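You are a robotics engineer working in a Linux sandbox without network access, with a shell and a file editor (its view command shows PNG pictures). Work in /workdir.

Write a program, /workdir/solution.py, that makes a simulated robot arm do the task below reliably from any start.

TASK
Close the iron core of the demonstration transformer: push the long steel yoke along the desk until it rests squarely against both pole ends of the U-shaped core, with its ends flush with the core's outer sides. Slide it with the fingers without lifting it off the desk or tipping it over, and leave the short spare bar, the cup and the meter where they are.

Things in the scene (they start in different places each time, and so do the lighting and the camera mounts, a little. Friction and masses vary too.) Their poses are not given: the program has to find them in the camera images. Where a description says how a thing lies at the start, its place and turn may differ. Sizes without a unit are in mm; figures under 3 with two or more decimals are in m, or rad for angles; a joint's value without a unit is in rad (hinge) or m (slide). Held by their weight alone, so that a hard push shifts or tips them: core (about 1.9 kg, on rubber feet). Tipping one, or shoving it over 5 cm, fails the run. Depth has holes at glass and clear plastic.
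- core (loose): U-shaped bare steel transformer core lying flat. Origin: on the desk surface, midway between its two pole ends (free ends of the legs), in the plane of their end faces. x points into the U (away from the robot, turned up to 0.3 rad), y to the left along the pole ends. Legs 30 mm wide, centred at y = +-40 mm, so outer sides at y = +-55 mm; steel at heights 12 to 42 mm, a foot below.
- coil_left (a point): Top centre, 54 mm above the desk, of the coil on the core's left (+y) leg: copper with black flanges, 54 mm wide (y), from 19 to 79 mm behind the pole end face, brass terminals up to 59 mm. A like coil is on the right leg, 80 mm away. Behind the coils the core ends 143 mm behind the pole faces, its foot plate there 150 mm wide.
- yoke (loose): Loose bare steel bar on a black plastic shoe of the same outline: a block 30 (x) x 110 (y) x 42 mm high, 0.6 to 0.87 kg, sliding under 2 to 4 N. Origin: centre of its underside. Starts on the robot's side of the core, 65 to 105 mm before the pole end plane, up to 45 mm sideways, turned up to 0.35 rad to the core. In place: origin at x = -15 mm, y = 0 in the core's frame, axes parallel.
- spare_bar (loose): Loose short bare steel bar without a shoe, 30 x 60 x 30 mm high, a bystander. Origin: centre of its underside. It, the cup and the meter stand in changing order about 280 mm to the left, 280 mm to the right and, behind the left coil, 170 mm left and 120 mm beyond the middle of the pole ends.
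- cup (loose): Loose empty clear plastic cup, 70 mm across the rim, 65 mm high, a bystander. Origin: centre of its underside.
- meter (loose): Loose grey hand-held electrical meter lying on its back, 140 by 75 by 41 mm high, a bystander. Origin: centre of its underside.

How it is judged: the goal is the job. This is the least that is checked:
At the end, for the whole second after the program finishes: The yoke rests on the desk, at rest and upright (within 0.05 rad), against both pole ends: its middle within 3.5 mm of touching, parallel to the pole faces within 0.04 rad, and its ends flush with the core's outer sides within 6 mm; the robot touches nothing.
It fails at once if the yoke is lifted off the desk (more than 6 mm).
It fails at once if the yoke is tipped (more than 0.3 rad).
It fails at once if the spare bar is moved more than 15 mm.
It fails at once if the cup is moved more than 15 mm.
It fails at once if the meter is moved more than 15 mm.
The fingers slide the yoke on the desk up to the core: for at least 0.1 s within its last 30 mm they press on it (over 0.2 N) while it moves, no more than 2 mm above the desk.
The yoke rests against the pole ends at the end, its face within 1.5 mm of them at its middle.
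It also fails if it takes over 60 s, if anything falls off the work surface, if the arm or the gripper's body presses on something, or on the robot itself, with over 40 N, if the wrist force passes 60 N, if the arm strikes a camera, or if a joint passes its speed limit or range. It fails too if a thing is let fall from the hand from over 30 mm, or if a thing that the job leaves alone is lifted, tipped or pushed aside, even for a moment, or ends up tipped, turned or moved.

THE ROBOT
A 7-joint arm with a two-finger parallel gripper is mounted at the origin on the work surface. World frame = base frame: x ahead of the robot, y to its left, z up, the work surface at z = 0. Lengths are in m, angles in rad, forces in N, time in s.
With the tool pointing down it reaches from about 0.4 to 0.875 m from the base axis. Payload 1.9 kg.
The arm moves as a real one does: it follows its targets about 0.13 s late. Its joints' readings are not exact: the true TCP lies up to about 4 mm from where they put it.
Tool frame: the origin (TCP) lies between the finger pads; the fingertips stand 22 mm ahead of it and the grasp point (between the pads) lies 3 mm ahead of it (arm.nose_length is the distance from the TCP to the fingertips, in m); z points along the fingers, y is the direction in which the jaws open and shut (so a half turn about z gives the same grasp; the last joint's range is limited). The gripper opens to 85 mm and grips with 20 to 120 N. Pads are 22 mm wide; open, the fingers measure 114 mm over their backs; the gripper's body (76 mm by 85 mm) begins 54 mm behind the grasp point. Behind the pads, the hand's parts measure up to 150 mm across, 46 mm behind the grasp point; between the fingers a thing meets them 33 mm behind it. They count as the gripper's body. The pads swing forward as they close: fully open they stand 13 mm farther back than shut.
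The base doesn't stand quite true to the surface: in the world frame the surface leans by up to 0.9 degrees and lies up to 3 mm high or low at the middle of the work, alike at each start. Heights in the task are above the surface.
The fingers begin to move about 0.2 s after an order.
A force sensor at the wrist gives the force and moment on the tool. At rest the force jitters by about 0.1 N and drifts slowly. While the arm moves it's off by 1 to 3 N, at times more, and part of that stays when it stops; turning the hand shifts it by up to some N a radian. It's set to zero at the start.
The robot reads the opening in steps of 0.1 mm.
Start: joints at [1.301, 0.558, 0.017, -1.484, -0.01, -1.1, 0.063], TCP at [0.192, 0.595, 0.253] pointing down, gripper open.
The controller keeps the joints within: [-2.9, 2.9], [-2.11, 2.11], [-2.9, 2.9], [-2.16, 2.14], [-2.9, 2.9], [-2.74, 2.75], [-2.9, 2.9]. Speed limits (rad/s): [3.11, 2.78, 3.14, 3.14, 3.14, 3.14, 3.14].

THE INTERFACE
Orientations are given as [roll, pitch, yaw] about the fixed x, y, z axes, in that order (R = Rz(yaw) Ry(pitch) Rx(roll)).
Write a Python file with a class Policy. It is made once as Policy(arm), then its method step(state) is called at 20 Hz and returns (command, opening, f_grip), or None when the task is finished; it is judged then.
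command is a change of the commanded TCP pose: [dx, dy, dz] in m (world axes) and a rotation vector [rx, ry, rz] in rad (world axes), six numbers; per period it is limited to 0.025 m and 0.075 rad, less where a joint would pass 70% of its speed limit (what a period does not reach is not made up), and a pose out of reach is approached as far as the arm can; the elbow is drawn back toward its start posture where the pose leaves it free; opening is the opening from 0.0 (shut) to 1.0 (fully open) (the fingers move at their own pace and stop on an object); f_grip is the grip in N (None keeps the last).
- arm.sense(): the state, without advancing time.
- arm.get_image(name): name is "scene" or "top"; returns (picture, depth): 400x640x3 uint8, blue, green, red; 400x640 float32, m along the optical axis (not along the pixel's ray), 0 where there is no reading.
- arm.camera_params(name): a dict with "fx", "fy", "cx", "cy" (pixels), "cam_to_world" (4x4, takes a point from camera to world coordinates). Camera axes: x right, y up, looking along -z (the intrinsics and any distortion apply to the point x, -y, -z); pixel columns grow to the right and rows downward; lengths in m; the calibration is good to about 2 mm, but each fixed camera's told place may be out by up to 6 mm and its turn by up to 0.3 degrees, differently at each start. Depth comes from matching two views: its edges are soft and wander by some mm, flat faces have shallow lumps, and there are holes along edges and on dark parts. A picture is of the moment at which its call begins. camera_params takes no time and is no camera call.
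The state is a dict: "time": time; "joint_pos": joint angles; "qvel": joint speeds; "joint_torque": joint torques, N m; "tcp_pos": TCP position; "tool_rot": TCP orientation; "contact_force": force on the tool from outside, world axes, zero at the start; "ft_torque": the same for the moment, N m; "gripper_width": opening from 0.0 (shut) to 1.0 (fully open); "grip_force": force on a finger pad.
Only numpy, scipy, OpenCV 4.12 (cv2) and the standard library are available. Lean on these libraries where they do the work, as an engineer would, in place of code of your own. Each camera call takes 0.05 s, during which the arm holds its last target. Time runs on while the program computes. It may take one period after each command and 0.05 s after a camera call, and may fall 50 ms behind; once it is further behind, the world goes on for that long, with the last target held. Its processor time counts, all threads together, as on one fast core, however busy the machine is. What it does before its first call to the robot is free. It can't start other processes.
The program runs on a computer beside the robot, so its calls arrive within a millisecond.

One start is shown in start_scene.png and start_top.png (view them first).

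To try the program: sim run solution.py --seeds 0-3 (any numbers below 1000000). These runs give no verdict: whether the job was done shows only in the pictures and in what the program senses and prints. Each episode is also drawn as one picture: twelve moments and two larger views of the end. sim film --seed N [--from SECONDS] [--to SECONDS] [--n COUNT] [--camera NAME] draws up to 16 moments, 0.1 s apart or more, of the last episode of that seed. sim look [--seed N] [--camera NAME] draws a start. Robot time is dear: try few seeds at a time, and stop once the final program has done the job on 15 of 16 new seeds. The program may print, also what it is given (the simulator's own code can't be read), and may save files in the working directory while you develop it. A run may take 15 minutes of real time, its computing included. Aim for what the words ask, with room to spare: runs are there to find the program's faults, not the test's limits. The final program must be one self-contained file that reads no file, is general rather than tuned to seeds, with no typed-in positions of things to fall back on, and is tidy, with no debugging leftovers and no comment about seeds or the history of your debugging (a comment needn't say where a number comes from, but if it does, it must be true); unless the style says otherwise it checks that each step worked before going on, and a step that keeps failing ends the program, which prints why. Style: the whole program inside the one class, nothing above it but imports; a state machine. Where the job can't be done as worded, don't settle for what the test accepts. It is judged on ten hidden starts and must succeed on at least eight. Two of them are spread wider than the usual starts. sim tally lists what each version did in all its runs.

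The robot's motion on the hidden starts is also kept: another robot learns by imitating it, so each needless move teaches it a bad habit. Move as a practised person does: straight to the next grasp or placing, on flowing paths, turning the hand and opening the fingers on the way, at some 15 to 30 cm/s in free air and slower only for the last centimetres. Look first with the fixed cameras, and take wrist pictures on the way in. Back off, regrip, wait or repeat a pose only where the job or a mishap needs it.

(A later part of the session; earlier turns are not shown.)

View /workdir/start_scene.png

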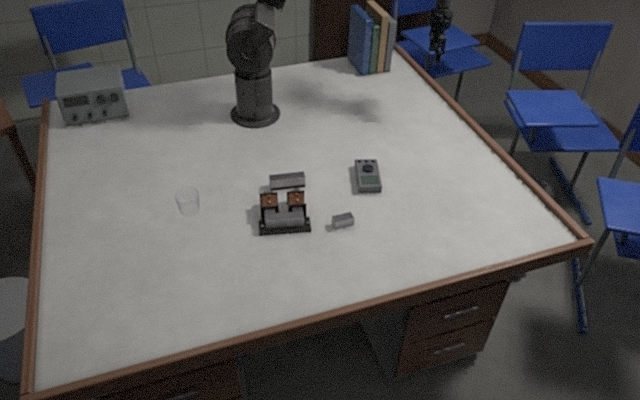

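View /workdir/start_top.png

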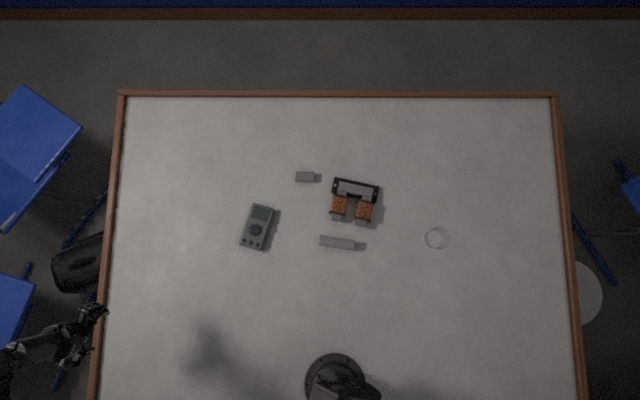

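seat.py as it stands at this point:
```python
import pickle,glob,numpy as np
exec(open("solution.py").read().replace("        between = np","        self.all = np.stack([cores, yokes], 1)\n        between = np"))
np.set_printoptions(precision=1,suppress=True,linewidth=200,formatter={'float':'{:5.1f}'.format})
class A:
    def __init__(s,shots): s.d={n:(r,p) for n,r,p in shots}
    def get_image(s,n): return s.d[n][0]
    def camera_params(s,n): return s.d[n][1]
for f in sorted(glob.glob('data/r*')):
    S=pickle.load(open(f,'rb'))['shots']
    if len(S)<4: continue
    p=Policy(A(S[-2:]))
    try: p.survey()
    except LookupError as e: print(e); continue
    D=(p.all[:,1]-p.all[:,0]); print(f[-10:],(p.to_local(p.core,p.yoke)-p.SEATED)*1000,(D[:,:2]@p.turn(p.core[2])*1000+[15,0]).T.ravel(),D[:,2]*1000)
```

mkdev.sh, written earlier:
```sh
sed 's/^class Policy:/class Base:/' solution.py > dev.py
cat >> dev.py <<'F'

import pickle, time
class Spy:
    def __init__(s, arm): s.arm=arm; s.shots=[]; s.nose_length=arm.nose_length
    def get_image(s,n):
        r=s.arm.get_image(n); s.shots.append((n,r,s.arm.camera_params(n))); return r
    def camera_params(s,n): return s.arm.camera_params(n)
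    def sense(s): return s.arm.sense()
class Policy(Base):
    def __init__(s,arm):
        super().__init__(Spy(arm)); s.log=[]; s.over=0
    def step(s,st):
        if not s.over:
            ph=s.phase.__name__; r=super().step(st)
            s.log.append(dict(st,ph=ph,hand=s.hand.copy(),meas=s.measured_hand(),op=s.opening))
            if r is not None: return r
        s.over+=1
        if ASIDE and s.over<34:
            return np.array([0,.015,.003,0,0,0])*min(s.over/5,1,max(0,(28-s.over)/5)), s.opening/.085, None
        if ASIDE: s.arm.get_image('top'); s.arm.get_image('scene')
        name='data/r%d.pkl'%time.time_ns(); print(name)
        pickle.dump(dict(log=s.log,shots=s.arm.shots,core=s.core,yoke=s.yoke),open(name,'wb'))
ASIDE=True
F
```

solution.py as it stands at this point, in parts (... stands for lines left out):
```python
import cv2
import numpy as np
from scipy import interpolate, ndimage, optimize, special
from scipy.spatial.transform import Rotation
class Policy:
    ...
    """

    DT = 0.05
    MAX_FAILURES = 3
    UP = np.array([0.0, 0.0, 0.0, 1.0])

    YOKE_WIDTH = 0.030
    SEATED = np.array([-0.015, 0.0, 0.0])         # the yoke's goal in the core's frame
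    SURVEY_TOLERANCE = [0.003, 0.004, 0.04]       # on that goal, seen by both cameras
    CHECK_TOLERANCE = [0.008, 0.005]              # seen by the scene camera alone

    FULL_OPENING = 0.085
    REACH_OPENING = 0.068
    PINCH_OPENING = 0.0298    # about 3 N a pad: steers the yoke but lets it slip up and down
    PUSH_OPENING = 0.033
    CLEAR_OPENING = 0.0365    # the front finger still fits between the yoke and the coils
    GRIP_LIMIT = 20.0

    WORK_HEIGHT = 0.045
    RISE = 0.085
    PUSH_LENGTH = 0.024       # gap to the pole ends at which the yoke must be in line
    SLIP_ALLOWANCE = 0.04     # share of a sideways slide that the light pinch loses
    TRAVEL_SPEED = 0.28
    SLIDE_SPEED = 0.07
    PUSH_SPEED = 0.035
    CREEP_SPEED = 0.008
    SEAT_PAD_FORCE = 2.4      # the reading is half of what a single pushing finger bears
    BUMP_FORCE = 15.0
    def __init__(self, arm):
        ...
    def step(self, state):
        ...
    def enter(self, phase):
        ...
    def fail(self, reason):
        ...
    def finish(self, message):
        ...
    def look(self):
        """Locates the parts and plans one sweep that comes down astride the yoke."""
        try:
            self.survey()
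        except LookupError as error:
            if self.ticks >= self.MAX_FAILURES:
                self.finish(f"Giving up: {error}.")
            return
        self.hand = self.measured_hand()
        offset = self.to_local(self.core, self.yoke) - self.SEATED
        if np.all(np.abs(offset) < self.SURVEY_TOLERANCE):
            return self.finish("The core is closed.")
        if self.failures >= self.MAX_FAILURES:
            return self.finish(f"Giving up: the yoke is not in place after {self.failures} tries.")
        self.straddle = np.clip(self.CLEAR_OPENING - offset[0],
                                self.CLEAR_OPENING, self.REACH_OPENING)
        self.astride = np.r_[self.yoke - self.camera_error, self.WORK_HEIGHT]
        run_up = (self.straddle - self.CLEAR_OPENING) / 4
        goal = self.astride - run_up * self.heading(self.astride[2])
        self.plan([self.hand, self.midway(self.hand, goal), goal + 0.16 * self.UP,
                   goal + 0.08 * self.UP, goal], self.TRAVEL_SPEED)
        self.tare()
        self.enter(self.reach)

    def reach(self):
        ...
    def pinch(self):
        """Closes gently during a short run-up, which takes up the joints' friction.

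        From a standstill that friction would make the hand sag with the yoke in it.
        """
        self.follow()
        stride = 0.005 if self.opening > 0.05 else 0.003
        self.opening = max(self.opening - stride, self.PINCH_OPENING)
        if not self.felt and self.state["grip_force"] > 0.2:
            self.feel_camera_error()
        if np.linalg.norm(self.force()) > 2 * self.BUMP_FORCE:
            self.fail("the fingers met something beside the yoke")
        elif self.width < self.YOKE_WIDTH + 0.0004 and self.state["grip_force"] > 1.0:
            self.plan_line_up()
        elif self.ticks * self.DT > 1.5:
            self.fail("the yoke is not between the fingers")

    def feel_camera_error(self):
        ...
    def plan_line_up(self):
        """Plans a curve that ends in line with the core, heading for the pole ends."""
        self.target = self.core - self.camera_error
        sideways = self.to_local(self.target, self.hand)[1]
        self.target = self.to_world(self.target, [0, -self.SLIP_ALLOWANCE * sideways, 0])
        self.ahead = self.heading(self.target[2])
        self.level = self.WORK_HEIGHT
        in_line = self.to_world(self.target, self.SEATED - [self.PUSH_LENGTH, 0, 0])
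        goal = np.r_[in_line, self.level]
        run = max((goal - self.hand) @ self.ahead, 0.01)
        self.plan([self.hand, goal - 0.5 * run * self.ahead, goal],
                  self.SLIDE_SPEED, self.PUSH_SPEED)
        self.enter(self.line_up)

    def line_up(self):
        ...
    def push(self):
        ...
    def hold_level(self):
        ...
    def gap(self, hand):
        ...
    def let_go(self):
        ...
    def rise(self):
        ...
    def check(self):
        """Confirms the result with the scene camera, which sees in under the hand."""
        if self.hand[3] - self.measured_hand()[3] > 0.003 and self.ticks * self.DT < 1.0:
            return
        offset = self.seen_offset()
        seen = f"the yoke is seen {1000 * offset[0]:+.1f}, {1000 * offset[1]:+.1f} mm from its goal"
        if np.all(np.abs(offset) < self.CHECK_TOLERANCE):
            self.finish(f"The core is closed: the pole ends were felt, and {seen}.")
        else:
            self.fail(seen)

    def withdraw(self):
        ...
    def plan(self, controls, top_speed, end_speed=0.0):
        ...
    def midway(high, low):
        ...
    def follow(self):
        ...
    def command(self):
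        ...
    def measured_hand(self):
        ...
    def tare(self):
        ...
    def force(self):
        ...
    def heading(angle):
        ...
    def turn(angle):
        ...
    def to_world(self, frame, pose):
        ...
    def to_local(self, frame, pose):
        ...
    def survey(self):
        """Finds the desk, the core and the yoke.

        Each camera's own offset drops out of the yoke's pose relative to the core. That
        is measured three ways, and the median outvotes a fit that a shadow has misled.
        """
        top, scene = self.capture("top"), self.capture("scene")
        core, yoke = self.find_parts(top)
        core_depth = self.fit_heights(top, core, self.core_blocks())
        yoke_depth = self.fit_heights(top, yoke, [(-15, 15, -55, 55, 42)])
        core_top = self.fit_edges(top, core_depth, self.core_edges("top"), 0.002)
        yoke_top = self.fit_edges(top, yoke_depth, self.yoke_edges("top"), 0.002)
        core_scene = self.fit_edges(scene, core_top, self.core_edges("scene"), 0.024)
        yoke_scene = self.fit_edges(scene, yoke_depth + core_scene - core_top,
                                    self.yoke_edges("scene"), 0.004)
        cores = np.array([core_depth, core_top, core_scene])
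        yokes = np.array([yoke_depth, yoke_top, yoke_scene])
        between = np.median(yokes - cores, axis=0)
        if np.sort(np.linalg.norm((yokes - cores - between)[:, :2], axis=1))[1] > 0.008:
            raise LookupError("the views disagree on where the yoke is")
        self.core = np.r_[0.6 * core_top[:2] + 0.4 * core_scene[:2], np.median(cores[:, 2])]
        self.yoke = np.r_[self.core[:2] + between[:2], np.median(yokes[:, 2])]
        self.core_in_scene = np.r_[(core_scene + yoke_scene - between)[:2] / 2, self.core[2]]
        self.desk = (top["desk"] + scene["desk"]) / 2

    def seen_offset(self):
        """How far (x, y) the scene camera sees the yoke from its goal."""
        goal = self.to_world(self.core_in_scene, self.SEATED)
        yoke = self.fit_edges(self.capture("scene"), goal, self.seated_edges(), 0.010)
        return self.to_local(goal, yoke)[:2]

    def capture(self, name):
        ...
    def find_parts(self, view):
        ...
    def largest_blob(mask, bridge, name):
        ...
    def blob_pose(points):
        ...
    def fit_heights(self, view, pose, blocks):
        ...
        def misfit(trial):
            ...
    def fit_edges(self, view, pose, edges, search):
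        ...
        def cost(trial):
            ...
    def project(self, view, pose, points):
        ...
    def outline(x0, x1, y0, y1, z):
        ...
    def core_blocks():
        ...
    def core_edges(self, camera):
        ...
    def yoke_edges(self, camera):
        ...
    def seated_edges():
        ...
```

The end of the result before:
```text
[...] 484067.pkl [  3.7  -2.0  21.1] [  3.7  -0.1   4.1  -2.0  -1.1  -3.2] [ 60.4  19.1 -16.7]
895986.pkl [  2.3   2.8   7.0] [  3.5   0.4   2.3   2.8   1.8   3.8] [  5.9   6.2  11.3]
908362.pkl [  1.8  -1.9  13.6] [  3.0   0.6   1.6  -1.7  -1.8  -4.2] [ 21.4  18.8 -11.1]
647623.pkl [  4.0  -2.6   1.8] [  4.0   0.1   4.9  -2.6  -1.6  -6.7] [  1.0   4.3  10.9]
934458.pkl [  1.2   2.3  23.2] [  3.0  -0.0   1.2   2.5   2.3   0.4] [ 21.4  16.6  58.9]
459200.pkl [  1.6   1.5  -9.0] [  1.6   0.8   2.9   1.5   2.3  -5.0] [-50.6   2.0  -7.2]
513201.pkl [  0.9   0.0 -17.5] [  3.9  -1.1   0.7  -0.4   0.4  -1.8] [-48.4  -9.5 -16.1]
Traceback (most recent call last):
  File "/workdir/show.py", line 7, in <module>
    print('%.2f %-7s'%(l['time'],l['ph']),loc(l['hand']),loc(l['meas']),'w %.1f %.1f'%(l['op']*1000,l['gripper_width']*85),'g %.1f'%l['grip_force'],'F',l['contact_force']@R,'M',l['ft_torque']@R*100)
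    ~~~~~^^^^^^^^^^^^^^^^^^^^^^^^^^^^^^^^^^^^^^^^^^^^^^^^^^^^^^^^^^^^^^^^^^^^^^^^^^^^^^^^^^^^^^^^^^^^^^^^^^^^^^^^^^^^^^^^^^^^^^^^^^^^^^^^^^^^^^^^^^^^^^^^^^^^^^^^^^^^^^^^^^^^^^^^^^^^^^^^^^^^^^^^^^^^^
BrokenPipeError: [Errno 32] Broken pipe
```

```bash
cd /workdir; python3 - <<'E'
s=open('solution.py').read()
def rep(a,b):
    global s
    assert s.count(a)==1,a
    s=s.replace(a,b)
rep("REACH_OPENING = 0.068","REACH_OPENING = 0.072")
rep("self.CLEAR_OPENING) / 4","self.CLEAR_OPENING) / 5")
rep("SLIP_ALLOWANCE = 0.04","SLIP_ALLOWANCE = 0.02")
rep("stride = 0.005 if","stride = 0.006 if")
rep('''    SEATED = np.array([-0.015, 0.0, 0.0])         # the yoke's goal in the core's frame
    SURVEY_TOLERANCE = [0.003, 0.004, 0.04]       # on that goal, seen by both cameras
    CHECK_TOLERANCE = [0.008, 0.005]              # seen by the scene camera alone
''','''    SEATED = np.array([-0.015, 0.0, 0.0])      # the yoke's goal in the core's frame
    SURVEY_TOLERANCE = [0.002, 0.0045, 0.04]   # on that goal, as seen from above
    CHECK_GAP = 0.003                          # the scene camera's limits on the same
    CHECK_FLUSH = 0.006
''')
rep("if np.all(np.abs(offset) < self.CHECK_TOLERANCE):","if offset[0] > -self.CHECK_GAP and abs(offset[1]) < self.CHECK_FLUSH:")
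rep('''        between = np.median(yokes - cores, axis=0)
''','''        if self.to_local(core_top, yoke_top)[0] > self.SEATED[0] - 0.02:
            cores[:], yokes[:] = core_top, yoke_top
        between = np.median(yokes - cores, axis=0)
''')
rep('''has misled.
''','''has misled.
        Close to the core, which then hides it or merges with it, only the top picture counts.
''')
rep('''        self.core_in_scene = np.r_[(core_scene + yoke_scene - between)[:2] / 2, self.core[2]]
''','''        shift = (core_scene - core_top + yokes[2] - between - cores[2]) / 2
''') if 0 else 0
a=s.index("        cores = np.array"); b=s.index("        self.desk = (top")
s=s[:a]+'''        cores = np.array([core_depth, core_top, core_scene])
        yokes = np.array([yoke_depth, yoke_top, yoke_scene])
        if self.to_local(core_top, yoke_top)[0] > self.SEATED[0] - 0.02:
            between = yoke_top - core_top
            core_angle, yoke_angle = core_top[2], yoke_top[2]
            scene_place = core_scene
        else:
            between = np.median(yokes - cores, axis=0)
            core_angle, yoke_angle = np.median(cores[:, 2]), np.median(yokes[:, 2])
            scene_place = (core_scene + yoke_scene - between) / 2
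        if np.median(np.linalg.norm((yokes - cores - between)[:, :2], axis=1)) > 0.008:
            raise LookupError("the views disagree on where the yoke is")
        self.core = np.r_[0.6 * core_top[:2] + 0.4 * core_scene[:2], core_angle]
        self.yoke = np.r_[self.core[:2] + between[:2], yoke_angle]
        self.core_in_scene = np.r_[scene_place[:2], core_angle]
'''+s[b:]
open('solution.py','w').write(s)
E
sed -i 's/replace("        between = np","        self.all = np.stack(\[cores, yokes\], 1)\\n        between = np")/replace("        self.desk = (top","        self.all = np.stack([cores, yokes], 1)\\n        self.desk = (top")/' fin.py seat.py
python3 seat.py | cut -c1-32 | paste - - -; sh mkdev.sh
sed 's/\[0, -self.SLIP_ALLOWANCE \* sideways, 0\]/[0, -self.SLIP_ALLOWANCE * sideways+0.008*(self.failures==0), 0]/' dev.py > exp.py
sim run exp.py --seeds 16-17 | grep -v -e drawn -e printed; python3 fin.py 2; cat solution.py
```

View /workdir/a.png

```text
958700.pkl [  0.3   0.8   7.8] [	047411.pkl [ -0.8   1.2 -12.6] [	653502.pkl [ -0.0   2.2  28.0] [
824933.pkl [  0.2   1.3  38.5] [	887287.pkl [  0.9   3.7  19.6] [	461911.pkl [ -0.2  -1.3  -6.3] [
004392.pkl [ -0.2  -0.3   3.5] [	445305.pkl [  0.6  -1.3  -1.4] [	623573.pkl [  0.4   0.4   7.1] [
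579134.pkl [ -0.1   4.4 -18.1] [	957108.pkl [  1.5   0.6  -5.8] [	249229.pkl [  0.6   2.1  -5.2] [
202244.pkl [  0.7   2.5  -4.7] [	490996.pkl [  0.3  -3.7   2.9] [	321119.pkl [ -0.3   1.2  12.7] [
543681.pkl [  0.6  -0.6   1.3] [	782538.pkl [ -0.4   2.1 -14.7] [	916880.pkl [  0.5   0.6  17.4] [
728936.pkl [  0.3   5.5  18.7] [	866590.pkl [  0.4  11.9  12.1] [	841122.pkl [  0.3   1.4  -8.5] [
484067.pkl [ -0.1  -1.1  19.1] [	895986.pkl [  0.4   1.8   6.2] [	908362.pkl [  0.6  -1.8  18.8] [
647623.pkl [  0.1  -1.6   4.3] [	934458.pkl [ -0.0   2.4  16.6] [	459200.pkl [  0.8   2.3   2.0] [
513201.pkl [ -1.1   0.3  -9.5] [		
seed 16: ran (24.2 s, 0.2 s of it while the program computed)
  peaks (forces smoothed over 0.04 s; joint_speed as a share of its limit): {'wrist_N': 12.19, 'joint_speed': 0.24}
    check failed: the yoke is seen +3.8, +10.3 mm from its goal
    The core is closed: the pole ends were felt, and the yoke is seen +4.0, +1.0 mm from its goal.
    data/r1799219364272405966.pkl
seed 17: ran (23.52 s, 0.23 s of it while the program computed)
  peaks (forces smoothed over 0.04 s; joint_speed as a share of its limit): {'wrist_N': 14.61, 'joint_speed': 0.23}
    check failed: the yoke is seen +2.3, +8.1 mm from its goal
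    The core is closed: the pole ends were felt, and the yoke is seen +2.9, +0.1 mm from its goal.
    data/r1799219363803812361.pkl
2 run
812361.pkl start [-96.5  -9.0  83.0] ys [-11.1  -7.0  -8.8] err [-1.3 -0.0] T 20.4
    line_up Fz -4.9..15.9 Fxy 4.9 g 7.7 z 42.8..46.4    push Fz -5.0..8.7 Fxy 7.4 g 4.1 z 44.4..46.4    rise Fz -1.4..1.1 Fxy 1.0 g 0.0 z 44.5..125.8
    stop [-12.7  -0.1  -0.1] check [2.3 8.1] top [ 1.2  0.7 14.1] coremoved [-0.1  0.7 -3.9]
405966.pkl start [-79.3 -43.1 245.6] ys [-43.4 -40.5 -43.1] err [0.5 0.1] T 21.1
    line_up Fz -3.2..11.5 Fxy 5.2 g 6.0 z 42.5..46.8    push Fz -3.9..7.0 Fxy 6.8 g 3.4 z 44.4..46.5    rise Fz -0.9..0.9 Fxy 1.0 g 0.0 z 44.9..126.8
    stop [-11.7  -0.2  -0.7] check [ 3.8 10.3] top [  0.3   2.3 -13.8] coremoved [-0.2  0.2 -4.7]
import cv2
import numpy as np
from scipy import interpolate, ndimage, optimize, special
from scipy.spatial.transform import Rotation


class Policy:
    """Slides the yoke along the desk until it closes the transformer core.

    look -> reach -> pinch -> line_up -> push -> let_go -> rise -> check

    The fingers steer the yoke over the desk in a light pinch until it is in line
    with the core. Then they loosen and the rear finger pushes it home, so that it
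    is free to square itself against both pole ends. A step that fails leads through
    `withdraw` back to `look`.

    A planar pose is [x, y, angle]. A hand pose is [x, y, angle, height]: the TCP,
    the direction of the jaws, and the TCP's height above the desk.
    """

    DT = 0.05
    MAX_FAILURES = 3
    UP = np.array([0.0, 0.0, 0.0, 1.0])

    YOKE_WIDTH = 0.030
    SEATED = np.array([-0.015, 0.0, 0.0])      # the yoke's goal in the core's frame
    SURVEY_TOLERANCE = [0.002, 0.0045, 0.04]   # on that goal, as seen from above
    CHECK_GAP = 0.003                          # the scene camera's limits on the same
    CHECK_FLUSH = 0.006

    FULL_OPENING = 0.085
    REACH_OPENING = 0.072
    PINCH_OPENING = 0.0298    # about 3 N a pad: steers the yoke but lets it slip up and down
    PUSH_OPENING = 0.033
    CLEAR_OPENING = 0.0365    # the front finger still fits between the yoke and the coils
    GRIP_LIMIT = 20.0

    WORK_HEIGHT = 0.045
    RISE = 0.085
    PUSH_LENGTH = 0.024       # gap to the pole ends at which the yoke must be in line
    SLIP_ALLOWANCE = 0.02     # share of a sideways slide that the light pinch loses
    TRAVEL_SPEED = 0.28
    SLIDE_SPEED = 0.07
    PUSH_SPEED = 0.035
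    CREEP_SPEED = 0.008
    SEAT_PAD_FORCE = 2.4      # the reading is half of what a single pushing finger bears
    BUMP_FORCE = 15.0

    def __init__(self, arm):
        cv2.setNumThreads(1)
        self.arm = arm
        self.enter(self.look)
        self.failures = 0
        self.opening = self.FULL_OPENING
        self.desk = np.zeros(3)            # the desk is z = desk @ [x, y, 1]
        self.camera_error = np.zeros(3)    # where things are seen, less where they are felt
        self.sent = None

    def step(self, state):
        self.state = state
        self.width = state["gripper_width"] * self.FULL_OPENING
        if self.sent is None:
            self.sent = np.array(state["tcp_pos"]), Rotation.from_euler("xyz", state["tool_rot"])
            self.lookout = self.hand = self.measured_hand()
        self.ticks += 1
        self.phase()
        if self.phase is None:
            return None
        return self.command(), self.opening / self.FULL_OPENING, self.GRIP_LIMIT

    def enter(self, phase):
        self.phase, self.ticks = phase, 0

    def fail(self, reason):
        """Frees the fingers and heads back to where the arm hides nothing from the cameras."""
        self.failures += 1
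        print(f"{self.phase.__name__} failed: {reason}")
        self.opening = max(self.width, self.CLEAR_OPENING)
        self.hand = self.measured_hand()
        self.enter(self.withdraw)

    def finish(self, message):
        print(message)
        self.enter(None)

    # ------------------------------------------------------------------ states

    def look(self):
        """Locates the parts and plans one sweep that comes down astride the yoke."""
        try:
            self.survey()
        except LookupError as error:
            if self.ticks >= self.MAX_FAILURES:
                self.finish(f"Giving up: {error}.")
            return
        self.hand = self.measured_hand()
        offset = self.to_local(self.core, self.yoke) - self.SEATED
        if np.all(np.abs(offset) < self.SURVEY_TOLERANCE):
            return self.finish("The core is closed.")
        if self.failures >= self.MAX_FAILURES:
            return self.finish(f"Giving up: the yoke is not in place after {self.failures} tries.")
        self.straddle = np.clip(self.CLEAR_OPENING - offset[0],
                                self.CLEAR_OPENING, self.REACH_OPENING)
        self.astride = np.r_[self.yoke - self.camera_error, self.WORK_HEIGHT]
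        run_up = (self.straddle - self.CLEAR_OPENING) / 5
        goal = self.astride - run_up * self.heading(self.astride[2])
        self.plan([self.hand, self.midway(self.hand, goal), goal + 0.16 * self.UP,
                   goal + 0.08 * self.UP, goal], self.TRAVEL_SPEED)
        self.tare()
        self.enter(self.reach)

    def reach(self):
        if len(self.path) * self.DT < 1.8:
            self.opening = self.straddle
        if np.linalg.norm(self.force()) > self.BUMP_FORCE:
            self.fail("the fingers met something on the way")
        elif self.follow():
            self.plan([self.hand, self.astride], 0.02)
            self.tare()
            self.felt = False
            self.enter(self.pinch)

    def pinch(self):
        """Closes gently during a short run-up, which takes up the joints' friction.

        From a standstill that friction would make the hand sag with the yoke in it.
        """
        self.follow()
        stride = 0.006 if self.opening > 0.05 else 0.003
        self.opening = max(self.opening - stride, self.PINCH_OPENING)
        if not self.felt and self.state["grip_force"] > 0.2:
            self.feel_camera_error()
        if np.linalg.norm(self.force()) > 2 * self.BUMP_FORCE:
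            self.fail("the fingers met something beside the yoke")
        elif self.width < self.YOKE_WIDTH + 0.0004 and self.state["grip_force"] > 1.0:
            self.plan_line_up()
        elif self.ticks * self.DT > 1.5:
            self.fail("the yoke is not between the fingers")

    def feel_camera_error(self):
        """The pad that touches first tells where the yoke really is, along the jaws."""
        jaws = self.heading(self.astride[2])
        moment = self.state["ft_torque"] - self.free_moment
        side = np.sign(np.cross(moment, jaws[:3])[2])    # +1: the front pad
        felt = self.measured_hand() + side * (self.width - self.YOKE_WIDTH) / 2 * jaws
        self.camera_error += ((self.astride - felt) @ jaws) * jaws[:3]
        self.felt = True

    def plan_line_up(self):
        """Plans a curve that ends in line with the core, heading for the pole ends."""
        self.target = self.core - self.camera_error
        sideways = self.to_local(self.target, self.hand)[1]
        self.target = self.to_world(self.target, [0, -self.SLIP_ALLOWANCE * sideways, 0])
        self.ahead = self.heading(self.target[2])
        self.level = self.WORK_HEIGHT
        in_line = self.to_world(self.target, self.SEATED - [self.PUSH_LENGTH, 0, 0])
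        goal = np.r_[in_line, self.level]
        run = max((goal - self.hand) @ self.ahead, 0.01)
        self.plan([self.hand, goal - 0.5 * run * self.ahead, goal],
                  self.SLIDE_SPEED, self.PUSH_SPEED)
        self.enter(self.line_up)

    def line_up(self):
        if np.linalg.norm(self.force()) > 2 * self.BUMP_FORCE:
            return self.fail("the yoke does not slide freely")
        done = self.follow()
        self.hold_level()
        if done:
            self.opening = self.PUSH_OPENING
            self.gaps = []
            self.enter(self.push)

    def push(self):
        """Pushes along the core's centre line until the hand stalls under a rising force."""
        self.gaps.append(self.gap(self.measured_hand()))
        stalled = len(self.gaps) > 8 and self.gaps[-3] - self.gaps[-1] < 0.0003
        pressing = self.state["grip_force"] > self.SEAT_PAD_FORCE
        blocked = -self.force()[:2] @ self.ahead[:2] > self.BUMP_FORCE
        if blocked or (stalled and pressing):
            if self.gaps[-1] > 0.007:
                return self.fail("the yoke stopped short of the pole ends")
            self.seat = self.measured_hand()
            self.hand = self.seat - 0.005 * self.ahead
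            self.opening = self.CLEAR_OPENING
            self.enter(self.let_go)
        elif self.gaps[-1] < -0.010 or self.ticks * self.DT > 5.0:
            self.fail("the pole ends were not felt")
        else:
            speed = np.clip(4.0 * self.gap(self.hand), self.CREEP_SPEED, self.PUSH_SPEED)
            ordered = self.to_local(self.target, self.hand)[0] + speed * self.DT
            astray = self.to_local(self.target, self.measured_hand())[1]
            trim = 0.8 * min(self.ticks / 10, 1.0) * astray
            self.hand[:3] = self.to_world(self.target, [ordered, -trim, 0])
            self.hold_level()

    def hold_level(self):
        """Steers against the arm's sag, and gives way if the fingers pull up or bear down."""
        vertical = self.force()[2]
        excess = vertical - np.clip(vertical, -2.0, 10.0)
        self.level += np.clip(6e-5 * excess, -0.0002, 0.0003)
        self.level = np.clip(self.level, self.WORK_HEIGHT - 0.003, self.WORK_HEIGHT + 0.002)
        self.hand[3] = self.level + 0.9 * (self.level - self.measured_hand()[3])

    def gap(self, hand):
        """Expected gap between the pole ends and a yoke that the rear finger pushes."""
        slack = (self.PUSH_OPENING - self.YOKE_WIDTH) / 2
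        return self.SEATED[0] + slack - self.to_local(self.target, hand)[0]

    def let_go(self):
        """Loosens further and eases back, so that neither finger brushes on the way up."""
        eased = (self.seat - self.measured_hand()) @ self.ahead
        free = self.state["grip_force"] < 0.2 and self.width > self.CLEAR_OPENING - 0.001
        if free and (eased > 0.0 or self.ticks * self.DT > 0.6):
            self.hand = self.seat - 0.002 * self.ahead
            # The arm drifts backward as it rises, so the path leans a little forward.
            above = self.hand + self.RISE * self.UP + 0.004 * self.ahead
            self.plan([self.hand, above], self.TRAVEL_SPEED)
            self.enter(self.rise)
        elif self.ticks * self.DT > 1.5:
            self.fail("the fingers still touch the yoke")
        elif self.ticks * self.DT > 0.15:
            self.hand = self.seat - 0.003 * self.ahead

    def rise(self):
        if self.follow():
            self.enter(self.check)

    def check(self):
        """Confirms the result with the scene camera, which sees in under the hand."""
        if self.hand[3] - self.measured_hand()[3] > 0.003 and self.ticks * self.DT < 1.0:
            return
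        offset = self.seen_offset()
        seen = f"the yoke is seen {1000 * offset[0]:+.1f}, {1000 * offset[1]:+.1f} mm from its goal"
        if offset[0] > -self.CHECK_GAP and abs(offset[1]) < self.CHECK_FLUSH:
            self.finish(f"The core is closed: the pole ends were felt, and {seen}.")
        else:
            self.fail(seen)

    def withdraw(self):
        """Gives the fingers time to open, then sweeps up and back to the lookout."""
        if self.ticks == 6:
            here = self.hand
            self.plan([here, here + 0.08 * self.UP, here + 0.16 * self.UP,
                       self.midway(self.lookout, here), self.lookout], self.TRAVEL_SPEED)
        elif self.ticks > 6 and self.follow():
            self.enter(self.look)

    # ------------------------------------------------------------------ motion

    def plan(self, controls, top_speed, end_speed=0.0):
        """Samples a Bezier curve through hand poses, one pose per period."""
        curve = interpolate.BPoly(np.array(controls)[:, None], [0, 1])(np.linspace(0, 1, 400))
        lengths = np.linalg.norm(np.diff(curve, axis=0) * [1, 1, 0.12, 1], axis=1) + 1e-9
        arc = np.r_[0, np.cumsum(lengths)]
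        speed = np.sqrt(np.minimum(2 * 0.6 * arc, end_speed**2 + 2 * 0.3 * (arc[-1] - arc)))
        speed = np.minimum(speed, top_speed)
        times = np.r_[0, np.cumsum(2 * lengths / (speed[1:] + speed[:-1]))]
        samples = np.linspace(0, times[-1], int(np.ceil(times[-1] / self.DT)) + 1)[1:]
        self.path = list(interpolate.interp1d(times, curve, axis=0)(samples))

    @staticmethod
    def midway(high, low):
        """A control point, level with `high`, that keeps a sweep away from the robot's base."""
        middle = (high + low) / 2
        middle[:2] *= max(1.0, 0.6 / np.linalg.norm(middle[:2]))
        middle[3] = high[3]
        return middle

    def follow(self):
        """Advances along the planned path; True once all of it has been ordered."""
        if self.path:
            self.hand = self.path.pop(0)
        return not self.path

    def command(self):
        """The change of TCP pose that takes the hand, square to the desk, to self.hand."""
        x, y, angle, height = self.hand
        position = np.array([x, y, self.desk @ [x, y, 1] + height])
        lean = Rotation.from_rotvec([self.desk[1], -self.desk[0], 0])
        rotation = lean * Rotation.from_euler("xyz", [np.pi, 0, angle + np.pi / 2])
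        move = position - self.sent[0]
        turn = (rotation * self.sent[1].inv()).as_rotvec()
        self.sent = position, rotation
        return np.r_[move, turn]

    def measured_hand(self):
        x, y, z = self.state["tcp_pos"]
        return np.array([x, y, self.state["tool_rot"][2] - np.pi / 2, z - self.desk @ [x, y, 1]])

    def tare(self):
        self.free_force = np.array(self.state["contact_force"])
        self.free_moment = np.array(self.state["ft_torque"])

    def force(self):
        return self.state["contact_force"] - self.free_force

    # ------------------------------------------------------------------ planar frames

    @staticmethod
    def heading(angle):
        return np.array([np.cos(angle), np.sin(angle), 0.0, 0.0])

    @staticmethod
    def turn(angle):
        return np.array([[np.cos(angle), -np.sin(angle)], [np.sin(angle), np.cos(angle)]])

    def to_world(self, frame, pose):
        return np.r_[frame[:2] + self.turn(frame[2]) @ pose[:2], frame[2] + pose[2]]

    def to_local(self, frame, pose):
        return np.r_[(pose[:2] - frame[:2]) @ self.turn(frame[2]), pose[2] - frame[2]]

    # ------------------------------------------------------------------ vision

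    def survey(self):
        """Finds the desk, the core and the yoke.

        Each camera's own offset drops out of the yoke's pose relative to the core. That
        is measured three ways, and the median outvotes a fit that a shadow has misled.
        Close to the core, which then hides it or merges with it, only the top picture counts.
        """
        top, scene = self.capture("top"), self.capture("scene")
        core, yoke = self.find_parts(top)
        core_depth = self.fit_heights(top, core, self.core_blocks())
        yoke_depth = self.fit_heights(top, yoke, [(-15, 15, -55, 55, 42)])
        core_top = self.fit_edges(top, core_depth, self.core_edges("top"), 0.002)
        yoke_top = self.fit_edges(top, yoke_depth, self.yoke_edges("top"), 0.002)
        core_scene = self.fit_edges(scene, core_top, self.core_edges("scene"), 0.024)
        yoke_scene = self.fit_edges(scene, yoke_depth + core_scene - core_top,
                                    self.yoke_edges("scene"), 0.004)
        cores = np.array([core_depth, core_top, core_scene])
        yokes = np.array([yoke_depth, yoke_top, yoke_scene])
        if self.to_local(core_top, yoke_top)[0] > self.SEATED[0] - 0.02:
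            between = yoke_top - core_top
            core_angle, yoke_angle = core_top[2], yoke_top[2]
            scene_place = core_scene
        else:
            between = np.median(yokes - cores, axis=0)
            core_angle, yoke_angle = np.median(cores[:, 2]), np.median(yokes[:, 2])
            scene_place = (core_scene + yoke_scene - between) / 2
        if np.median(np.linalg.norm((yokes - cores - between)[:, :2], axis=1)) > 0.008:
            raise LookupError("the views disagree on where the yoke is")
        self.core = np.r_[0.6 * core_top[:2] + 0.4 * core_scene[:2], core_angle]
        self.yoke = np.r_[self.core[:2] + between[:2], yoke_angle]
        self.core_in_scene = np.r_[scene_place[:2], core_angle]
        self.desk = (top["desk"] + scene["desk"]) / 2

    def seen_offset(self):
        """How far (x, y) the scene camera sees the yoke from its goal."""
        goal = self.to_world(self.core_in_scene, self.SEATED)
        yoke = self.fit_edges(self.capture("scene"), goal, self.seated_edges(), 0.010)
        return self.to_local(goal, yoke)[:2]

    def capture(self, name):
        """A camera's picture, with each pixel's place on the desk and height above it."""
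        picture, depth = self.arm.get_image(name)
        view = dict(self.arm.camera_params(name), picture=picture.astype(np.float32))
        rows, columns = np.indices(depth.shape)
        rays = np.dstack([(columns - view["cx"]) / view["fx"],
                          (view["cy"] - rows) / view["fy"], -np.ones(depth.shape)])
        pose = view["cam_to_world"]
        points = (rays * depth[..., None]) @ pose[:3, :3].T + pose[:3, 3]
        x, y, z = points.transpose(2, 0, 1)
        in_reach = (depth > 0) & (x > 0.25) & (x < 0.95) & (np.abs(y) < 0.4)
        low = points[in_reach & (np.abs(z) < 0.03)][::3]
        basis = np.c_[low[:, :2], np.ones(len(low))]
        flat = np.ones(len(low), bool)
        for tolerance in (0.012, 0.009, 0.009):
            desk = np.linalg.lstsq(basis[flat], low[flat, 2], rcond=None)[0]
            flat = np.abs(basis @ desk - low[:, 2]) < tolerance
        height = np.where(in_reach, z - desk[0] * x - desk[1] * y - desk[2], np.nan)
        view.update(desk=desk, xy=points[..., :2], height=height)
        return view

    def find_parts(self, view):
        """Rough poses: the core from its copper, the yoke as the block in front of it."""
        xy, height, picture = view["xy"], view["height"], view["picture"]
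        raised = (height > 0.03) & (height < 0.07)
        copper = raised & (picture[..., 2] > 1.4 * picture[..., 0])
        coils = self.largest_blob(copper, 8, "core")
        core = self.to_world(self.blob_pose(xy[coils]), [-0.052, 0, 0])
        local = (xy - core[:2]) @ self.turn(core[2])
        in_front = (local[..., 0] < -0.004) & (local[..., 0] > -0.2) & (np.abs(local[..., 1]) < 0.15)
        return core, self.blob_pose(xy[self.largest_blob(raised & in_front, 1, "yoke")])

    @staticmethod
    def largest_blob(mask, bridge, name):
        """The largest group of pixels, across gaps of up to twice `bridge` pixels."""
        labels, _ = ndimage.label(cv2.dilate(mask.astype(np.uint8), None, iterations=bridge))
        blob = mask & (labels == np.bincount(labels[mask], minlength=1).argmax())
        if blob.sum() < 120:
            raise LookupError(f"the {name} is not to be seen")
        return blob

    @staticmethod
    def blob_pose(points):
        """Centre of the points and direction of their short axis, away from the robot."""
        short = np.linalg.eigh(np.cov(points.T))[1][:, 0]
        return np.r_[points.mean(axis=0), np.arctan(short[1] / short[0])]

    def fit_heights(self, view, pose, blocks):
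        """Refines a pose so that soft-edged blocks (x0, x1, y0, y1, top; mm) match the heights."""
        x0, x1, y0, y1, top = np.array(blocks).T[..., None] / 1000
        x, y = ((view["xy"] - pose[:2]) @ self.turn(pose[2])).transpose(2, 0, 1)
        near = (x > x0.min() - 0.01) & (x < x1.max() + 0.01) & (np.abs(y) < y1.max() + 0.012)
        near &= np.isfinite(view["height"])
        points, heights = view["xy"][near], view["height"][near]

        def misfit(trial):
            x, y = ((points - trial[:2]) @ self.turn(trial[2])).T
            inside = np.minimum(np.minimum(x - x0, x1 - x), np.minimum(y - y0, y1 - y))
            return (top * special.expit((inside + 0.001) / 0.0015)).max(axis=0) - heights

        return optimize.least_squares(misfit, pose, x_scale=[1, 1, 15], max_nfev=15).x

    def fit_edges(self, view, pose, edges, search):
        """Refines a pose so that model edges (pairs of points; mm) lie on colour steps."""
        edges = np.array(edges) / 1000
        share = np.linspace(0.1, 0.9, 14)[:, None]
        points = edges[:, :1] * (1 - share) + edges[:, 1:] * share
        along = np.diff(self.project(view, pose, edges), axis=1)
        lengths = np.linalg.norm(along[:, 0], axis=1)
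        across = 0.7 * along[..., ::-1] * [1, -1] / lengths[:, None, None]

        def cost(trial):
            pixels = self.project(view, trial, points)
            one, other = (cv2.remap(view["picture"], (pixels + side).astype(np.float32), None,
                                    cv2.INTER_CUBIC) for side in (across, -across))
            steps = np.linalg.norm((one - other).mean(axis=1), axis=1)
            return -np.average(steps**0.6, weights=lengths)

        shifts = np.arange(-search, search + 1e-6, 0.002)
        start = min((pose + [dx, dy, 0] for dx in shifts for dy in shifts), key=cost)
        simplex = start + np.vstack([np.zeros(3), np.diag([0.0015, 0.0015, 0.02])])
        options = dict(initial_simplex=simplex, xatol=1e-4, fatol=1e-2)
        return optimize.minimize(cost, start, method="Nelder-Mead", options=options).x

    def project(self, view, pose, points):
        """Pixels of points given in the frame of a part that stands on the desk."""
        xy = points[..., :2] @ self.turn(pose[2]).T + pose[:2]
        z = points[..., 2] + xy @ view["desk"][:2] + view["desk"][2]
        camera = view["cam_to_world"]
        seen = (np.dstack([xy, z]) - camera[:3, 3]) @ camera[:3, :3]
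        return [view["cx"], view["cy"]] + seen[..., :2] / seen[..., 2:] * [-view["fx"], view["fy"]]

    # ------------------------------------------------------------------ part models (mm)

    @staticmethod
    def outline(x0, x1, y0, y1, z):
        corners = [(x0, y0, z), (x1, y0, z), (x1, y1, z), (x0, y1, z)]
        return list(zip(corners, corners[1:] + corners[:1]))

    @staticmethod
    def core_blocks():
        blocks = [(96, 126, -55, 55, 42), (79, 143, -75, 75, 10)]
        for y in (-40, 40):
            blocks += [(0, 126, y - 15, y + 15, 42), (19, 79, y - 23, y + 23, 51)]
        return blocks

    def core_edges(self, camera):
        """The edges of the back bar, coils, foot plate and pole ends that a camera sees."""
        edges = [((126, -55, 42), (126, 55, 42)), ((96, -25, 42), (96, 25, 42))]
        foot = 10 if camera == "top" else 1
        edges.append(((143, -75, foot), (143, 75, foot)))
        for side in (-1, 1):
            y = 40 * side
            edges += self.outline(19, 75, y - 23, y + 23, 51)
            edges += [((88, 55 * side, 42), (126, 55 * side, 42)),
                      ((95, 75 * side, 10), (143, 75 * side, 10))]
            if camera == "top":
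                edges += self.outline(0, 14, y - 15, y + 15, 42)
        return edges

    def yoke_edges(self, camera):
        """The yoke's top; the scene camera also sees the face with the shoe."""
        edges = self.outline(-15, 15, -55, 55, 42)
        if camera == "scene":
            edges += [((15, -55, z), (15, 55, z)) for z in (0, 12)]
            edges += [((15, y, 0), (15, y, 42)) for y in (-55, 55)]
        return edges

    @staticmethod
    def seated_edges():
        """What the scene camera sees of the yoke over and between the coils."""
        edges = [((-15, -55, 42), (-15, 55, 42)), ((15, -22, 42), (15, 22, 42))]
        return edges + [((-15, y, 42), (15, y, 42)) for y in (-55, 55)]
```

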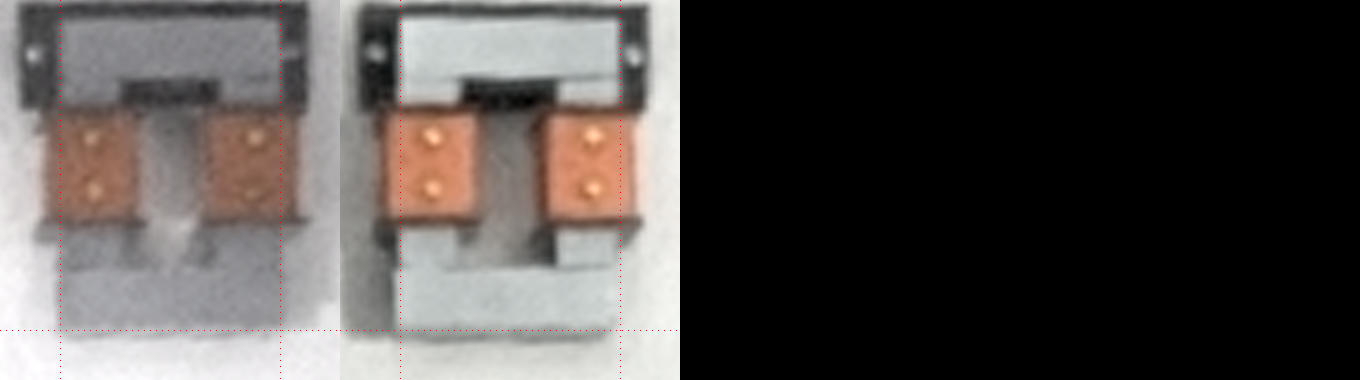

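```bash
cd /workdir; python3 - <<'E'
s=open('solution.py').read()
def rep(a,b):
    global s
    assert s.count(a)==1,a
    s=s.replace(a,b)
rep("self.CLEAR_OPENING - offset[0],","self.CLEAR_OPENING - 0.75 * offset[0],")
rep("Close to the core, which then hides it or merges with it, only the top picture counts.","A yoke close to the core is distinct only in the top camera's colour picture.")
rep('''        local = (xy - core[:2]) @ self.turn(core[2])
        in_front = (local[..., 0] < -0.004) & (local[..., 0] > -0.2) & (np.abs(local[..., 1]) < 0.15)
''','''        x, y = ((xy - core[:2]) @ self.turn(core[2])).transpose(2, 0, 1)
        in_front = (x < -0.004) & (x > -0.2) & (np.abs(y) < 0.15)
''')
open('solution.py','w').write(s)
E
sim run solution.py --seeds 100-115 | grep -v -e printed; sim tally
```

```text
seed 100: ran (8.47 s, 0.12 s of it while the program computed)
  peaks (forces smoothed over 0.04 s; joint_speed as a share of its limit): {'wrist_N': 15.19, 'joint_speed': 0.21}
    The core is closed: the pole ends were felt, and the yoke is seen +1.7, +0.4 mm from its goal.
seed 101: ran (9.12 s, 0.12 s of it while the program computed)
  peaks (forces smoothed over 0.04 s; joint_speed as a share of its limit): {'wrist_N': 7.43, 'joint_speed': 0.21}
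    The core is closed: the pole ends were felt, and the yoke is seen +2.2, +3.5 mm from its goal.
seed 102: ran (8.77 s, 0.12 s of it while the program computed)
  peaks (forces smoothed over 0.04 s; joint_speed as a share of its limit): {'wrist_N': 8.05, 'joint_speed': 0.23}
    The core is closed: the pole ends were felt, and the yoke is seen +4.0, -0.8 mm from its goal.
seed 103: ran (9.87 s, 0.12 s of it while the program computed)
  peaks (forces smoothed over 0.04 s; joint_speed as a share of its limit): {'wrist_N': 10.1, 'joint_speed': 0.25}
    The core is closed: the pole ends were felt, and the yoke is seen +2.2, +0.2 mm from its goal.
seed 104: ran (9.02 s, 0.12 s of it while the program computed)
  peaks (forces smoothed over 0.04 s; joint_speed as a share of its limit): {'wrist_N': 8.41, 'joint_speed': 0.17}
    The core is closed: the pole ends were felt, and the yoke is seen +4.8, -0.8 mm from its goal.
seed 105: ran (9.35 s, 0.1 s of it while the program computed)
  peaks (forces smoothed over 0.04 s; joint_speed as a share of its limit): {'wrist_N': 10.03, 'joint_speed': 0.22}
    The core is closed: the pole ends were felt, and the yoke is seen +3.0, -2.0 mm from its goal.
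seed 106: ran (10.32 s, 0.12 s of it while the program computed)
  peaks (forces smoothed over 0.04 s; joint_speed as a share of its limit): {'wrist_N': 9.46, 'joint_speed': 0.21}
    The core is closed: the pole ends were felt, and the yoke is seen +2.4, -2.3 mm from its goal.
seed 107: ran (9.55 s, 0.1 s of it while the program computed)
  peaks (forces smoothed over 0.04 s; joint_speed as a share of its limit): {'wrist_N': 11.95, 'joint_speed': 0.27}
    The core is closed: the pole ends were felt, and the yoke is seen +0.9, +0.6 mm from its goal.
seed 108: ran (9.66 s, 0.11 s of it while the program computed)
  peaks (forces smoothed over 0.04 s; joint_speed as a share of its limit): {'wrist_N': 10.01, 'joint_speed': 0.24}
    The core is closed: the pole ends were felt, and the yoke is seen +2.9, +1.3 mm from its goal.
seed 109: ran (9.02 s, 0.12 s of it while the program computed)
  peaks (forces smoothed over 0.04 s; joint_speed as a share of its limit): {'wrist_N': 7.25, 'joint_speed': 0.2}
    The core is closed: the pole ends were felt, and the yoke is seen +3.0, +0.1 mm from its goal.
seed 110: ran (9.71 s, 0.11 s of it while the program computed)
  peaks (forces smoothed over 0.04 s; joint_speed as a share of its limit): {'wrist_N': 10.16, 'joint_speed': 0.22}
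    The core is closed: the pole ends were felt, and the yoke is seen +3.1, -0.9 mm from its goal.
seed 111: ran (9.36 s, 0.11 s of it while the program computed)
  peaks (forces smoothed over 0.04 s; joint_speed as a share of its limit): {'wrist_N': 13.12, 'joint_speed': 0.26}
    The core is closed: the pole ends were felt, and the yoke is seen +2.5, +0.7 mm from its goal.
seed 112: ran (9.31 s, 0.11 s of it while the program computed)
  peaks (forces smoothed over 0.04 s; joint_speed as a share of its limit): {'wrist_N': 9.19, 'joint_speed': 0.17}
    The core is closed: the pole ends were felt, and the yoke is seen +3.1, -0.4 mm from its goal.
seed 113: ran (10.1 s, 0.1 s of it while the program computed)
  peaks (forces smoothed over 0.04 s; joint_speed as a share of its limit): {'wrist_N': 10.64, 'joint_speed': 0.2}
    The core is closed: the pole ends were felt, and the yoke is seen +1.6, -1.0 mm from its goal.
seed 114: ran (9.99 s, 0.09 s of it while the program computed)
  peaks (forces smoothed over 0.04 s; joint_speed as a share of its limit): {'wrist_N': 7.23, 'joint_speed': 0.25}
    The core is closed: the pole ends were felt, and the yoke is seen +3.9, +1.2 mm from its goal.
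seed 115: ran (9.61 s, 0.11 s of it while the program computed)
  peaks (forces smoothed over 0.04 s; joint_speed as a share of its limit): {'wrist_N': 12.57, 'joint_speed': 0.24}
    The core is closed: the pole ends were felt, and the yoke is seen +2.8, +0.4 mm from its goal.
seed 100 drawn, picture: /workdir/pics/film_55_100.png
seed 101 drawn, picture: /workdir/pics/film_55_101.png
seed 102 drawn, picture: /workdir/pics/film_55_102.png
seed 103 drawn, picture: /workdir/pics/film_55_103.png
seed 104 drawn, picture: /workdir/pics/film_55_104.png
seed 105 drawn, picture: /workdir/pics/film_55_105.png
seed 106 drawn, picture: /workdir/pics/film_55_106.png
seed 107 drawn, picture: /workdir/pics/film_55_107.png
seed 108 drawn, picture: /workdir/pics/film_55_108.png
seed 109 drawn, picture: /workdir/pics/film_55_109.png
seed 110 drawn, picture: /workdir/pics/film_55_110.png
seed 111 drawn, picture: /workdir/pics/film_55_111.png
seed 112 drawn, picture: /workdir/pics/film_55_112.png
seed 113 drawn, picture: /workdir/pics/film_55_113.png
seed 114 drawn, picture: /workdir/pics/film_55_114.png
seed 115 drawn, picture: /workdir/pics/film_55_115.png
16 run
versions 1-1: 6 runs
version 2, dev.py: 1 runs, on seeds 1; peak wrist force 17 N, highest fall 0 mm, largest shift of a thing to be left alone 0 mm
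version 3, exp.py: 1 runs, on seeds 2; peak wrist force 54 N, highest fall 0 mm, largest shift of a thing to be left alone 0 mm
version 4, exp.py: 1 runs, on seeds 3; peak wrist force 8 N, highest fall 0 mm, largest shift of a thing to be left alone 0 mm
version 5, dev.py: 1 runs, on seeds 2; peak wrist force 11 N, highest fall 0 mm, largest shift of a thing to be left alone 0 mm
version 6, dev.py: 4 runs, on seeds 4-7; peak wrist force 17 N, highest fall 0 mm, largest shift of a thing to be left alone 0 mm
version 7, dev.py: 8 runs, on seeds 8-15; peak wrist force 14 N, highest fall 0 mm, largest shift of a thing to be left alone 0 mm
version 8, dev.py: 4 runs, on seeds 9-11,15; peak wrist force 15 N, highest fall 0 mm, largest shift of a thing to be left alone 0 mm
version 9, exp.py: 2 runs, on seeds 16-17; peak wrist force 21 N, highest fall 0 mm, largest shift of a thing to be left alone 0 mm
version 10, exp2.py: 1 runs, on seeds 18; peak wrist force 70 N, highest fall 0 mm, largest shift of a thing to be left alone 0 mm
version 11, dev.py: 8 runs, on seeds 20-27; peak wrist force 11 N, highest fall 0 mm, largest shift of a thing to be left alone 0 mm
version 12, exp.py: 2 runs, on seeds 16-17; peak wrist force 15 N, highest fall 0 mm, largest shift of a thing to be left alone 0 mm
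version 13, solution.py as it stands: 16 runs, on seeds 100-115; peak wrist force 15 N, highest fall 0 mm, largest shift of a thing to be left alone 0 mm
```

```bash
cd /workdir; python3 - <<'E'
import cv2,numpy as np
o=[]
for s in range(100,116):
    I=cv2.imread(f'pics/film_55_{s}.png')[675:,600:]; f=I.astype(int)
    m=((f[...,2]>1.6*f[...,0])&(f[...,2]>95)); m[:170]=0; m[290:]=0; m[:,:190]=0; m[:,400:]=0
    y,x=np.median(np.argwhere(m),0).astype(int)
    o.append(cv2.resize(I[y-45:y+40,x-48:x+48],None,fx=4,fy=4,interpolation=cv2.INTER_CUBIC))
cv2.imwrite('a.png',np.vstack([np.hstack(o[i:i+4]) for i in range(0,16,4)]))
E
rm -f exp.py exp2.py old.py v2.py v3.py v4.py v5.py
```

View /workdir/a.png

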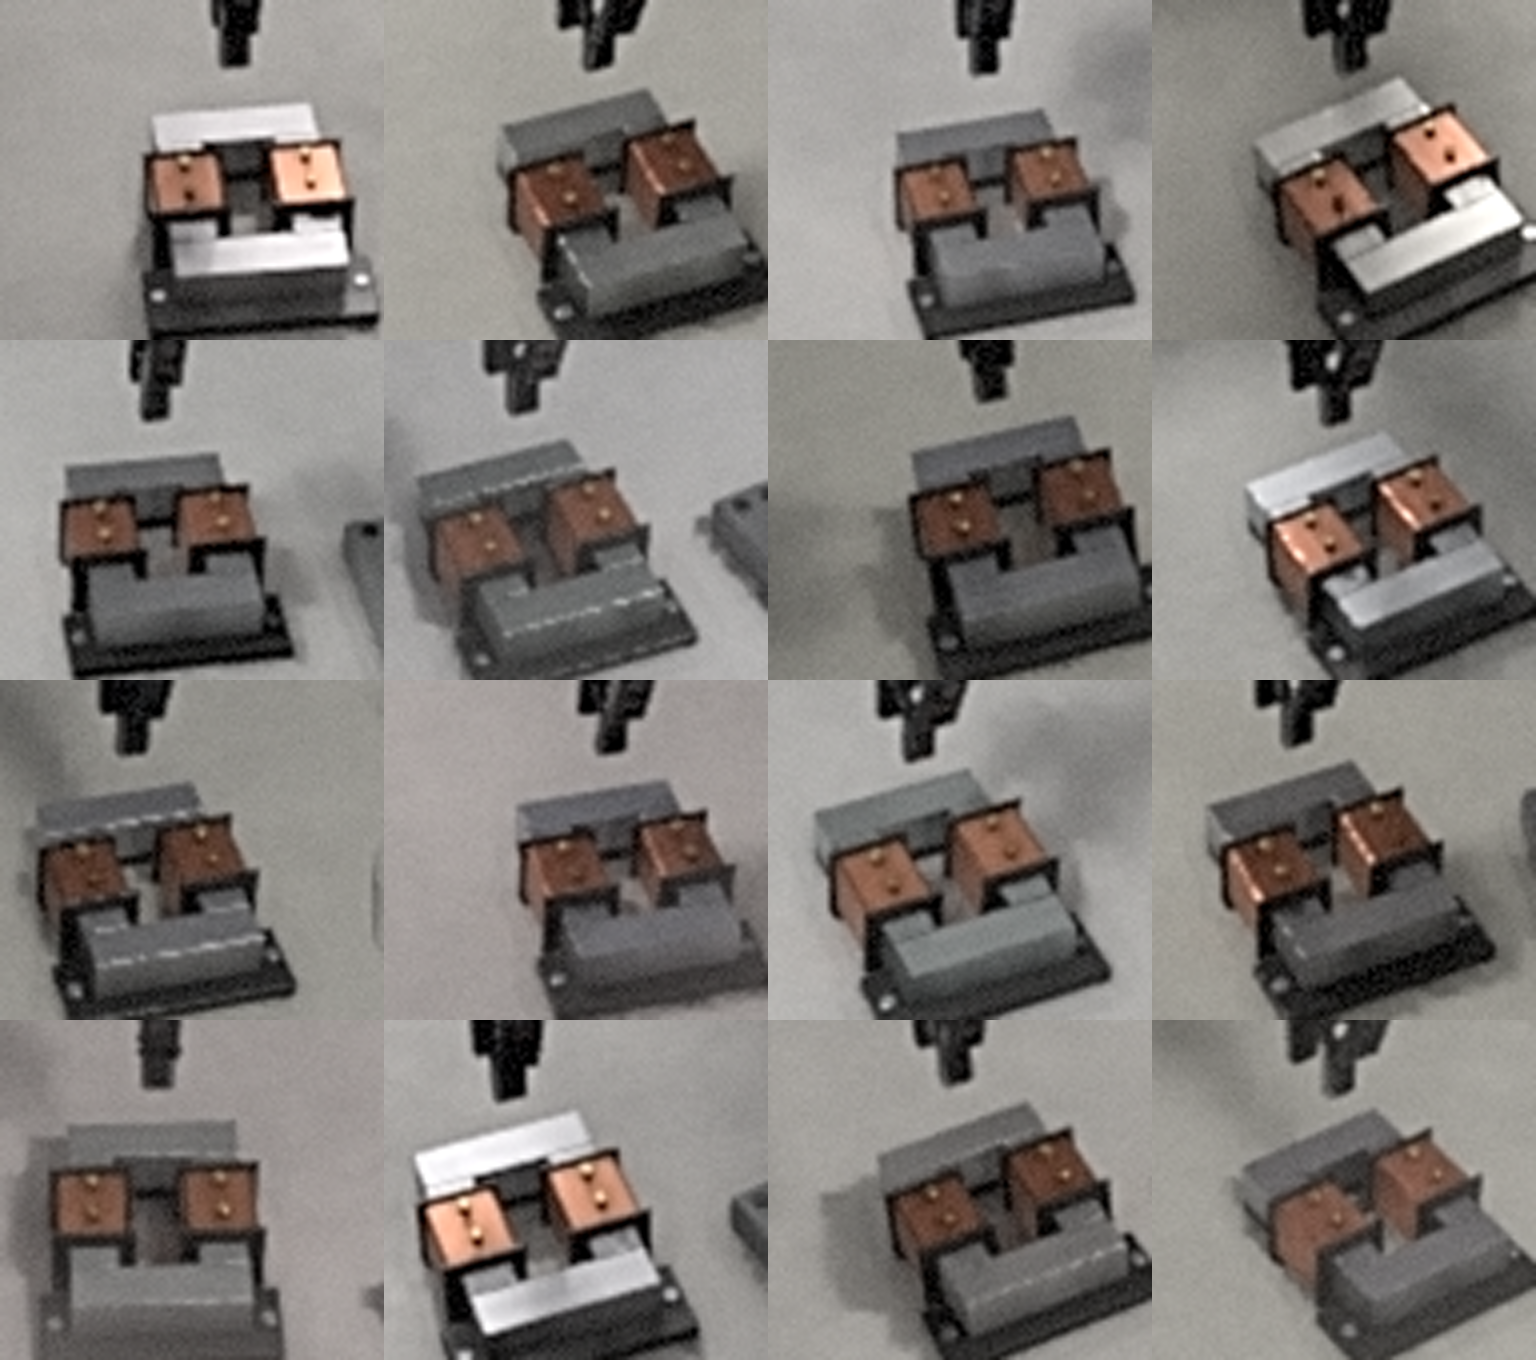

